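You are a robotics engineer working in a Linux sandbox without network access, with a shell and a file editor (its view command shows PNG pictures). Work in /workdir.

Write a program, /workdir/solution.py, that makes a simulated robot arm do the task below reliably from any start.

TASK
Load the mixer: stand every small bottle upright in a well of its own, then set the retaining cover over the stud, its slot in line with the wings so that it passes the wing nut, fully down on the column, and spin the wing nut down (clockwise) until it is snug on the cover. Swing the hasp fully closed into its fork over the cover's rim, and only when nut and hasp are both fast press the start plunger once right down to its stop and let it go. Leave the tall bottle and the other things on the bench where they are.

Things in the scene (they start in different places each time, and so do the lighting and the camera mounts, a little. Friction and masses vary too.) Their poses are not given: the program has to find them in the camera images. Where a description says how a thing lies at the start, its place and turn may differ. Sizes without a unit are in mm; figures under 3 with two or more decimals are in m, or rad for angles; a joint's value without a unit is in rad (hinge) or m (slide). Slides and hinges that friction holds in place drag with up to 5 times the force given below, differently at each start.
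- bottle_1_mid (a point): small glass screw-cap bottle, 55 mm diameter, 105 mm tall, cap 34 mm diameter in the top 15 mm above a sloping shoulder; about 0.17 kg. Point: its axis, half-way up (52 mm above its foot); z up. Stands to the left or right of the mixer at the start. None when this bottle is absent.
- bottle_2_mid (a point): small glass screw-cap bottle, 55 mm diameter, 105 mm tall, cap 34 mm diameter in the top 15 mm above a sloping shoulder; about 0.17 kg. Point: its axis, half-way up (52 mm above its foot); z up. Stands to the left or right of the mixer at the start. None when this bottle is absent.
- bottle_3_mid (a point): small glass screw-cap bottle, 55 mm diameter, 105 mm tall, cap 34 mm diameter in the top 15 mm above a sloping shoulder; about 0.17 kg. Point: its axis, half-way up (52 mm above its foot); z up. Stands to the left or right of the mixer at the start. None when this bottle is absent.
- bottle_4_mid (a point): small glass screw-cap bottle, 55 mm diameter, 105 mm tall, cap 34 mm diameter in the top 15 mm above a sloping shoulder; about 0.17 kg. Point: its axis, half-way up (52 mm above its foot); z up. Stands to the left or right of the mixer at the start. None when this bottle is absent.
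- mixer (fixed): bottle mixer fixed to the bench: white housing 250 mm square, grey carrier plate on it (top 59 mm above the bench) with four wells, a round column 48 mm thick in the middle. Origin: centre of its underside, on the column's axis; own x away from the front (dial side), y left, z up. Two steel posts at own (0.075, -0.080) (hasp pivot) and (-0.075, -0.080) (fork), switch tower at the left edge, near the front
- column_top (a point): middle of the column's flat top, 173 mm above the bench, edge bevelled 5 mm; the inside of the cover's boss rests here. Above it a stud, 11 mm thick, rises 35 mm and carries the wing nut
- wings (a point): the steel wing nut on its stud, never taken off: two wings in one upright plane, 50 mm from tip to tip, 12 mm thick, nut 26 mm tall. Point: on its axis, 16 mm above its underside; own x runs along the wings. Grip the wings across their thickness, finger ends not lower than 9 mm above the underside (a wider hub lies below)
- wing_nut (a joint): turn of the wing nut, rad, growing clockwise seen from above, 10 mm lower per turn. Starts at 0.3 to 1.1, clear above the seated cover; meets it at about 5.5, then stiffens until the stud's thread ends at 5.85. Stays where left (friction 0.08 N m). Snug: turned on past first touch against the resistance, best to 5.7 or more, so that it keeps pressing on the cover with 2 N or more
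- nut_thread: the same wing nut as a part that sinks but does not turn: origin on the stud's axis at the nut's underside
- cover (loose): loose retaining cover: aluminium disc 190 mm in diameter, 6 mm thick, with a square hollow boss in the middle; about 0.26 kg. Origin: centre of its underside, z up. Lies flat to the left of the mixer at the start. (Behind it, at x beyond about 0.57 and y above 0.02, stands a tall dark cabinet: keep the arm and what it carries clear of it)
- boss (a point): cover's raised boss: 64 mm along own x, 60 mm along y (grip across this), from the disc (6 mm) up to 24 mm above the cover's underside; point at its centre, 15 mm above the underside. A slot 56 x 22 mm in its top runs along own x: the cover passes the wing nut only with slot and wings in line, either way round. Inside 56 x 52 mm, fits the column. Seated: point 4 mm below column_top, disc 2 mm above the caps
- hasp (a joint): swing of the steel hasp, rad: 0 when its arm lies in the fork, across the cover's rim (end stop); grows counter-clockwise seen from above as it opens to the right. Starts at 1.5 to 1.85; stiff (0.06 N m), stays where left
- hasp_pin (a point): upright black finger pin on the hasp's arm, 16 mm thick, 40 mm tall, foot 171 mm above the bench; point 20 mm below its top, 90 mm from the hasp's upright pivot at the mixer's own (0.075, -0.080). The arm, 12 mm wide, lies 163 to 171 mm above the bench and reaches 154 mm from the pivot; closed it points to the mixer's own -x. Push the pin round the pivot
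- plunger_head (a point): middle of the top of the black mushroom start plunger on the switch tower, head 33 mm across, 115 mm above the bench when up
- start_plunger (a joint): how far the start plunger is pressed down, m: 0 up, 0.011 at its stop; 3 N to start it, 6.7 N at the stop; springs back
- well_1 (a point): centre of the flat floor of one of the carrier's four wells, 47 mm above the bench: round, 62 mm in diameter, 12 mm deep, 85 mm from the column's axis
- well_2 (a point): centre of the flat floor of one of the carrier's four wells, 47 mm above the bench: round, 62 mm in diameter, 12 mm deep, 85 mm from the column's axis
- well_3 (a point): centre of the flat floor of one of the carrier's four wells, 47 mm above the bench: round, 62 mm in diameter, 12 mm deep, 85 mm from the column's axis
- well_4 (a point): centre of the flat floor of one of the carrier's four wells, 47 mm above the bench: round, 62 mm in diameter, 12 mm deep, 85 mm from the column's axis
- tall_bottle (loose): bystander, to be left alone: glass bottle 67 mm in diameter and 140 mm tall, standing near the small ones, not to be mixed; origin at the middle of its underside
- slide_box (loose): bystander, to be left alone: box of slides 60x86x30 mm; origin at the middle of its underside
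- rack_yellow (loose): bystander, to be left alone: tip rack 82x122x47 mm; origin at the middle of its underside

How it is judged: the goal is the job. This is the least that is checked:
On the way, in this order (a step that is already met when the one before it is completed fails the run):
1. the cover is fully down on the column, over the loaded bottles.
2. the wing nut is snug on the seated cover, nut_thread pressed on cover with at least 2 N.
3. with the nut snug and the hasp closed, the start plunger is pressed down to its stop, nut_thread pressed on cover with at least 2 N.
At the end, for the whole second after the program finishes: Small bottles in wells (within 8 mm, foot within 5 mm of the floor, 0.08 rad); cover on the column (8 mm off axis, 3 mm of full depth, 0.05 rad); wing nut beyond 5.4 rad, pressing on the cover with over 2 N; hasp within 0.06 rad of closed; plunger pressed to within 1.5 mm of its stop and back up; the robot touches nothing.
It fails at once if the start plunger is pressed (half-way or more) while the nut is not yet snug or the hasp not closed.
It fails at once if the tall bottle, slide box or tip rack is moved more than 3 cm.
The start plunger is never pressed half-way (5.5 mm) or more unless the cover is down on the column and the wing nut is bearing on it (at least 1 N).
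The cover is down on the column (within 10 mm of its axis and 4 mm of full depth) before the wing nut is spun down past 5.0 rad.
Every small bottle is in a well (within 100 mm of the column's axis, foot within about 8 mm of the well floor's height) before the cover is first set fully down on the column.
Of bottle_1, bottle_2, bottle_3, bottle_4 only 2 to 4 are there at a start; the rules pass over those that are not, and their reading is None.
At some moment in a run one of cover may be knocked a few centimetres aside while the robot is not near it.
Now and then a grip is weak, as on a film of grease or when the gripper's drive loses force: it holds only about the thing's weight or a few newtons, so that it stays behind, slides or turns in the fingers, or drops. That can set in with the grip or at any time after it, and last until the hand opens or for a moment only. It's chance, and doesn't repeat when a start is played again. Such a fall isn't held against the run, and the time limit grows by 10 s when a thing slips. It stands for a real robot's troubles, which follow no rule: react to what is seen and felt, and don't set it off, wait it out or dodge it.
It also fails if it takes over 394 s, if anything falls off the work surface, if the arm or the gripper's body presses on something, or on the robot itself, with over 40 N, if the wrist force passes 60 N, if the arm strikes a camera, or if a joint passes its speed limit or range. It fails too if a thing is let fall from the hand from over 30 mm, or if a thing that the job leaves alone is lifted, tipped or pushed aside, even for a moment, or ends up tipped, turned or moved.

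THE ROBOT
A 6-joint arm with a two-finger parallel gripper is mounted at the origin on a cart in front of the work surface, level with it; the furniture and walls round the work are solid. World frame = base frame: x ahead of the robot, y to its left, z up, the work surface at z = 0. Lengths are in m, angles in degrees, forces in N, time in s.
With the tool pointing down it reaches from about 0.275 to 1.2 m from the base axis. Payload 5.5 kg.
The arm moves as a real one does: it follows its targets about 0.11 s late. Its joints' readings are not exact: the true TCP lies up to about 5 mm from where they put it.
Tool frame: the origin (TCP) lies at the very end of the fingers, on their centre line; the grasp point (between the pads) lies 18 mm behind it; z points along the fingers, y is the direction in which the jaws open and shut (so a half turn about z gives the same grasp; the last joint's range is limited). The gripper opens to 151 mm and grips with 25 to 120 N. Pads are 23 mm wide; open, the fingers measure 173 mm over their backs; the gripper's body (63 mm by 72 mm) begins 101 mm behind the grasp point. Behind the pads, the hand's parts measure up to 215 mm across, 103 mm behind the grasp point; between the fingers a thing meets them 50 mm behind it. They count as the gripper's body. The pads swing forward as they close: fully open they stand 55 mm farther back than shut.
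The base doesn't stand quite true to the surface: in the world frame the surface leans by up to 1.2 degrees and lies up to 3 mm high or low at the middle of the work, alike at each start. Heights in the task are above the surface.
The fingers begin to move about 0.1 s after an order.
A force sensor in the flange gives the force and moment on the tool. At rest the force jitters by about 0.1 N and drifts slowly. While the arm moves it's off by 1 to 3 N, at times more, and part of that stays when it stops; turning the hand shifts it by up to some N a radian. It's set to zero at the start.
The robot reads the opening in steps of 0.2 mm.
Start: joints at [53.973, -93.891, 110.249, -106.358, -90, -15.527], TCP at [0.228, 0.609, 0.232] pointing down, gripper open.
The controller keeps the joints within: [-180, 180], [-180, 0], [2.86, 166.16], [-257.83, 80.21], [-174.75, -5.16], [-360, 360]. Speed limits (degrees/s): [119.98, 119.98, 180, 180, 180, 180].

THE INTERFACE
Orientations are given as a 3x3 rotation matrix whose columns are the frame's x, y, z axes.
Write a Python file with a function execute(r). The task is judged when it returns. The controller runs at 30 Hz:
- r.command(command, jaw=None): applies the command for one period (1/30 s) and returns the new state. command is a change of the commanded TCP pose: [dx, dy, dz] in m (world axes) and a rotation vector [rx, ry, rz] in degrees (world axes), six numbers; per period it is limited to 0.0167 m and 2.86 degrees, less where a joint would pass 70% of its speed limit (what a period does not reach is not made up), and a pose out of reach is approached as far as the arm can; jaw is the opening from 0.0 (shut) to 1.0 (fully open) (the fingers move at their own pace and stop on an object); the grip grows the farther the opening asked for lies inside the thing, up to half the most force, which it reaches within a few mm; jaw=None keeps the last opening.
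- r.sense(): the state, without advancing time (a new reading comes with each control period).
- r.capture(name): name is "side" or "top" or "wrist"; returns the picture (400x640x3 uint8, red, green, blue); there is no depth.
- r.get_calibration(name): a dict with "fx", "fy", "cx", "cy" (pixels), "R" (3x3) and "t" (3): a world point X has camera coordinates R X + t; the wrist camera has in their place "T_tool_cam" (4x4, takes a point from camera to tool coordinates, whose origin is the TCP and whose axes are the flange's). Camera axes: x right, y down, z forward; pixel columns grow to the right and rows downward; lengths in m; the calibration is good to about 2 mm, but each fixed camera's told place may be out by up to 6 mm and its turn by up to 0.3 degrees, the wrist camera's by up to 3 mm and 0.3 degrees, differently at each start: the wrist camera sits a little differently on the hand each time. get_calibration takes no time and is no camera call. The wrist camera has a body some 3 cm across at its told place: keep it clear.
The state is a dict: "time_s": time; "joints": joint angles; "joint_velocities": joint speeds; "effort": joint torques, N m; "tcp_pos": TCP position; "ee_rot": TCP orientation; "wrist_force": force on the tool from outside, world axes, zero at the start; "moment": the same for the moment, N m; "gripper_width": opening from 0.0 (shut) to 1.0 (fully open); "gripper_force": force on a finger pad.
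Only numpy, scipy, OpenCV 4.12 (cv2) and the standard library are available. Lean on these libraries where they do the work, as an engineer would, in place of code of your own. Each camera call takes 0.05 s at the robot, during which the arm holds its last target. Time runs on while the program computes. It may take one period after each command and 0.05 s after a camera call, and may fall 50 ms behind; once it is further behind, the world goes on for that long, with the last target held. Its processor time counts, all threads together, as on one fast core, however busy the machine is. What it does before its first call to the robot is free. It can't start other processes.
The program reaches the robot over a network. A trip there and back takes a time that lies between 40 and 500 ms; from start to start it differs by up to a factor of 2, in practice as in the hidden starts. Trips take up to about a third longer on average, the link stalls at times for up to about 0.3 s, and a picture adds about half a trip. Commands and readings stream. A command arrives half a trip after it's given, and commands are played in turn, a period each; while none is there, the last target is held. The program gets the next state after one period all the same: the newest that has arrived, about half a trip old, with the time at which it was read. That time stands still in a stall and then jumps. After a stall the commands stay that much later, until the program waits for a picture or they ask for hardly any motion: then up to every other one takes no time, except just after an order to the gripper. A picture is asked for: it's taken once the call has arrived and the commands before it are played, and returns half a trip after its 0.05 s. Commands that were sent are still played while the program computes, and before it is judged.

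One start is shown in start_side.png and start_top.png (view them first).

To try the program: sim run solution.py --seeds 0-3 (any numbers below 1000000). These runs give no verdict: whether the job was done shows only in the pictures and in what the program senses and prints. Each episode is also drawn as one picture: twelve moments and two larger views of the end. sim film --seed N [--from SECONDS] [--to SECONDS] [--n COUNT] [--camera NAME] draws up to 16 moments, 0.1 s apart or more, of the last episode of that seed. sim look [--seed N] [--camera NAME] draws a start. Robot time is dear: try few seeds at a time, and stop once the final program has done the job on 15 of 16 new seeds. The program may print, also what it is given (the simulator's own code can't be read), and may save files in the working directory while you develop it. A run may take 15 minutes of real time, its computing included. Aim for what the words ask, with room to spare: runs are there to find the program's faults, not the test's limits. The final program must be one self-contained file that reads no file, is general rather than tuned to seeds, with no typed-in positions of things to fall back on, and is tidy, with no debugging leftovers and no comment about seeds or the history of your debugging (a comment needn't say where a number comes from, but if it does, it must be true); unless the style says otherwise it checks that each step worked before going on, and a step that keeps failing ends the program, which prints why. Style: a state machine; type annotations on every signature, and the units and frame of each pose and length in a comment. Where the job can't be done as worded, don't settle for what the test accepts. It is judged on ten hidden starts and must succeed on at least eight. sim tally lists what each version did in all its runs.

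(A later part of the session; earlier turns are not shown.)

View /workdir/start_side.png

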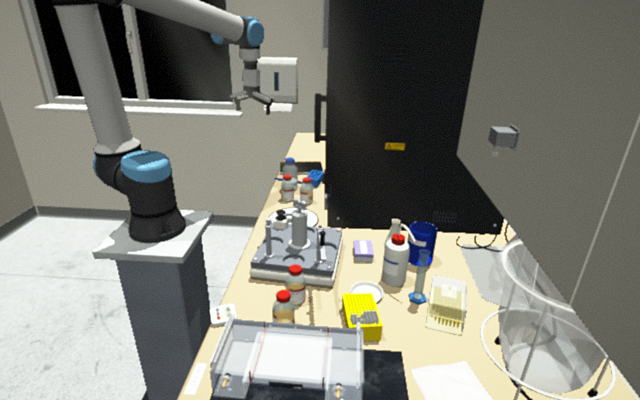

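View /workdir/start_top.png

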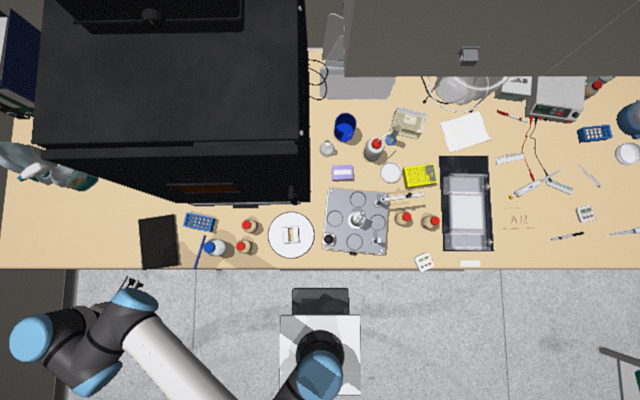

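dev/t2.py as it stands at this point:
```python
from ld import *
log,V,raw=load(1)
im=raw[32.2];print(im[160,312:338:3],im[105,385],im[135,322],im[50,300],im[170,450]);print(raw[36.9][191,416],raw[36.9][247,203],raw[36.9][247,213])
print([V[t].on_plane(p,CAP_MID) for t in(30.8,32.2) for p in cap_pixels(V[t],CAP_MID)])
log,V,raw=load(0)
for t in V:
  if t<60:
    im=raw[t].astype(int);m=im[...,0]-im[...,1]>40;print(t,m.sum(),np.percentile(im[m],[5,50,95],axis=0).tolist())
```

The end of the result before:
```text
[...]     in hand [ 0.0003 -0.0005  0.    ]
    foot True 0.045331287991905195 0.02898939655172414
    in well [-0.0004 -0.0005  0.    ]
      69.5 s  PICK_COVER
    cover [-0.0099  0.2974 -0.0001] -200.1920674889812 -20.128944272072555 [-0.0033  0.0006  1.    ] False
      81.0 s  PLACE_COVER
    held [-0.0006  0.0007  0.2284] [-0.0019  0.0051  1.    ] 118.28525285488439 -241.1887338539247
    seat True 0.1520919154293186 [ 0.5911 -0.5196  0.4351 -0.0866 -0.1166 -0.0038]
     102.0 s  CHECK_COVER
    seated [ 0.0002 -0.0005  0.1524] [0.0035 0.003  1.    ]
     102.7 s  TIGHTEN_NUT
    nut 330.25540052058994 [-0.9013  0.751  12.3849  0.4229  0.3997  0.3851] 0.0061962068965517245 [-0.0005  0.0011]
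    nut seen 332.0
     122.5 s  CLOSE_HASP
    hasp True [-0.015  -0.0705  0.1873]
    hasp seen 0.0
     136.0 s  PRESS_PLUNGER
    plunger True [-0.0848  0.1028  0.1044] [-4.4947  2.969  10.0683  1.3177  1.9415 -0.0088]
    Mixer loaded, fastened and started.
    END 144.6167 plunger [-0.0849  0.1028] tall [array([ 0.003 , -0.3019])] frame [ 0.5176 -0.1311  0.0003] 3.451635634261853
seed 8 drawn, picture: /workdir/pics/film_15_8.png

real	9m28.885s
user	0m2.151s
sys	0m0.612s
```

```bash
cd /workdir; cat > dev/slips.py <<'E'
import sys,pickle,numpy as np
for s in sys.argv[1:]:
    try:log,_=pickle.load(open(f'dev/logs/{s}.pkl','rb'))
    except Exception: continue
    ep=[];out=[]
    for l in log+[(0,0,1,0,0,0)]:
        j=l[2]*151
        if any(abs(j-w)<.01 for w in(22,48,52)) and (abs(j-52)>.01 or ep and abs(ep[0][2]*151-52)<.01): ep.append(l)
        elif ep:
            o=[];last=None
            for e in ep[8:]:
                st=e[3];k=(st['gripper_width']*151,st['gripper_force'])
                if last is None or abs(k[0]-last[0])>.3 or abs(k[1]-last[1])>4:o.append(f"{st['time_s']-ep[0][3]['time_s']:.2f}s z{st['tcp_pos'][2]*1e3:.0f} w{k[0]:.1f} f{k[1]:.0f}");last=k
            if len(o)>2 or '-a' in sys.argv:print(s,f"t={ep[0][3]['time_s']:.1f} asked {ep[0][2]*151:.0f}:",' | '.join(o[:16]))
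            ep=[]
E
python3 dev/slips.py 1 3 4 6 7 8 -a; sim film --seed 2 --from 104 --to 108.3 --n 6 --camera wrist; sim film --seed 5 --from 104 --to 108 --n 6 --camera wrist
```

View /workdir/pics/film_8_2.png

View /workdir/pics/film_12_5.png

```text
1 t=35.6 asked 22: 0.28s z95 w28.1 f62 | 1.35s z168 w27.0 f65
1 t=53.2 asked 22: 0.27s z95 w28.5 f62
1 t=72.6 asked 22: 0.26s z88 w29.2 f60
1 t=96.0 asked 48: 0.27s z2 w57.8 f64
3 t=38.7 asked 22: 0.27s z94 w29.4 f47 | 0.30s z94 w28.3 f62
3 t=59.6 asked 22: 0.27s z94 w29.4 f51 | 0.30s z95 w28.5 f62
3 t=81.9 asked 22: 0.28s z88 w29.2 f61
3 t=107.8 asked 22: 0.26s z89 w29.4 f49 | 0.28s z90 w28.5 f61 | 0.39s z90 w29.2 f52 | 0.42s z90 w31.6 f18 | 0.45s z90 w32.1 f11 | 0.67s z91 w32.3 f7 | 0.79s z98 w31.0 f8 | 0.82s z101 w30.1 f9 | 0.86s z104 w23.9 f0
3 t=120.2 asked 22: 0.28s z89 w31.2 f22 | 0.32s z89 w30.8 f31 | 0.38s z90 w28.8 f59 | 0.42s z90 w28.3 f62
3 t=144.8 asked 48: 0.24s z2 w58.0 f64 | 0.62s z3 w58.6 f43 | 0.67s z3 w59.1 f31 | 1.38s z5 w59.1 f27 | 1.49s z12 w59.1 f22 | 1.55s z17 w59.1 f13 | 1.58s z21 w51.6 f0
3 t=155.6 asked 48: 0.27s z2 w58.0 f64
4 t=38.4 asked 22: 0.28s z95 w30.3 f40 | 0.34s z95 w28.8 f61 | 2.21s z170 w27.7 f65
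4 t=61.2 asked 22: 0.24s z89 w30.5 f33 | 0.28s z89 w29.9 f43 | 0.30s z89 w28.8 f61
4 t=86.8 asked 48: 0.24s z3 w57.8 f64
6 t=41.5 asked 22: 0.29s z94 w31.2 f28 | 0.32s z94 w30.5 f36 | 0.35s z94 w30.1 f44 | 0.39s z94 w28.8 f61
6 t=64.0 asked 22: 0.27s z95 w30.1 f37 | 0.30s z95 w28.5 f57 | 0.32s z95 w28.1 f62
6 t=87.2 asked 22: 0.28s z88 w30.3 f41 | 0.32s z88 w29.7 f53 | 0.35s z88 w29.0 f62
6 t=116.2 asked 22: 0.25s z88 w30.5 f36 | 0.31s z88 w29.0 f61
6 t=143.0 asked 48: 0.27s z2 w57.8 f64
7 t=39.4 asked 22: 0.26s z94 w30.8 f30 | 0.31s z94 w30.1 f42 | 0.35s z94 w28.5 f62
7 t=63.7 asked 22: 0.23s z87 w31.4 f29 | 0.28s z88 w30.3 f44 | 0.32s z88 w29.7 f56 | 0.35s z88 w29.2 f62
7 t=90.9 asked 22: 0.27s z88 w31.0 f35 | 0.32s z88 w30.1 f47 | 0.34s z88 w29.2 f61
7 t=120.2 asked 22: 0.26s z88 w30.8 f38 | 0.28s z88 w30.3 f45 | 0.32s z88 w29.7 f57 | 0.36s z88 w29.2 f61
7 t=148.0 asked 48: 0.27s z2 w57.8 f64
8 t=36.9 asked 22: 0.26s z95 w28.5 f62 | 7.64s z147 w27.7 f65
8 t=55.8 asked 22: 0.28s z88 w29.0 f61
8 t=79.2 asked 48: 0.27s z2 w57.8 f64
picture: /workdir/pics/part_3_2.png
picture: /workdir/pics/part_4_5.png
```

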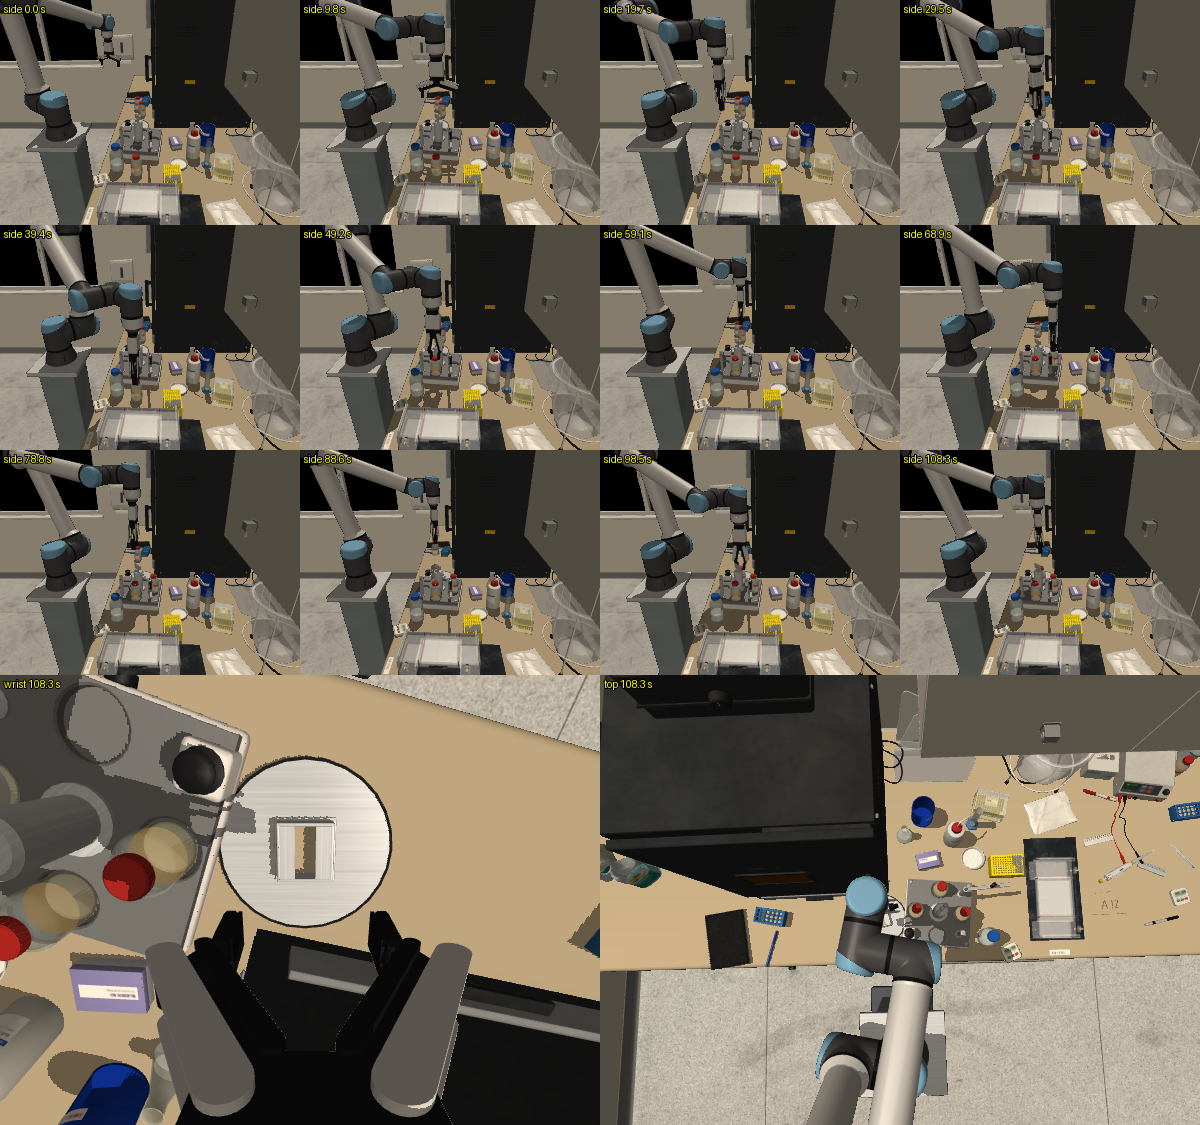

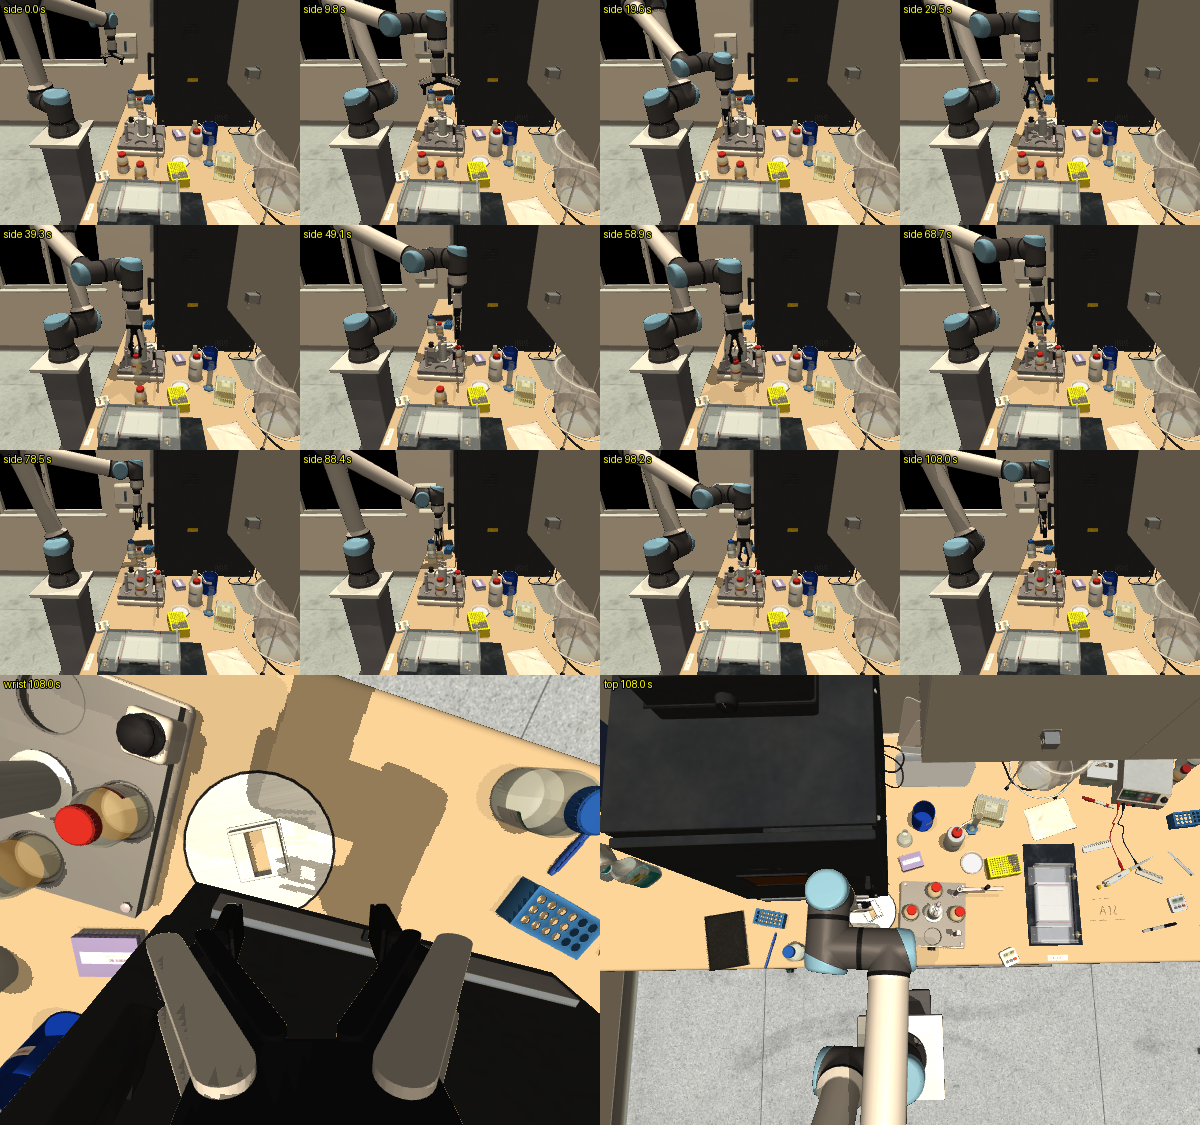

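```bash
cd /workdir/dev; cat > t2.py <<'E'
import pickle,cv2,numpy as np
l,s=pickle.load(open('p1.pkl','rb'))
g=lambda im:(255*(im/255.)**.45).astype('u1')[...,::-1]
a=cv2.resize(g(s[0][1])[160:220,270:330],None,fx=12,fy=12,interpolation=cv2.INTER_CUBIC)
b=cv2.resize(g(s[1][1])[80:170,290:350],None,fx=8,fy=8,interpolation=cv2.INTER_CUBIC)
cv2.imwrite('/tmp/a.png',np.hstack([a,b]))
for n in(0,1):print(s[n][3])
E
python3 t2.py
```

View /tmp/a.png

```text
{'fx': 348.6877322072012, 'fy': 348.6877322072012, 'cx': 318.1718159269085, 'cy': 205.0596511495706, 'R': array([[ 0.00265908, -0.99997852,  0.00599079],
       [-0.99151392, -0.00341513, -0.12995573],
       [ 0.12997339, -0.00559439, -0.9915017 ]]), 't': array([0.00685436, 0.59043779, 1.37493986])}
{'fx': 394.7032604342254, 'fy': 394.7032604342254, 'cx': 319.6451937642505, 'cy': 200.60664692693047, 'R': array([[ 0.999068  ,  0.03471307, -0.02565423],
       [-0.00776148, -0.44018155, -0.89787525],
       [-0.04246053,  0.89723754, -0.43950187]]), 't': array([-0.55360745,  0.1227063 ,  1.40565088])}
```

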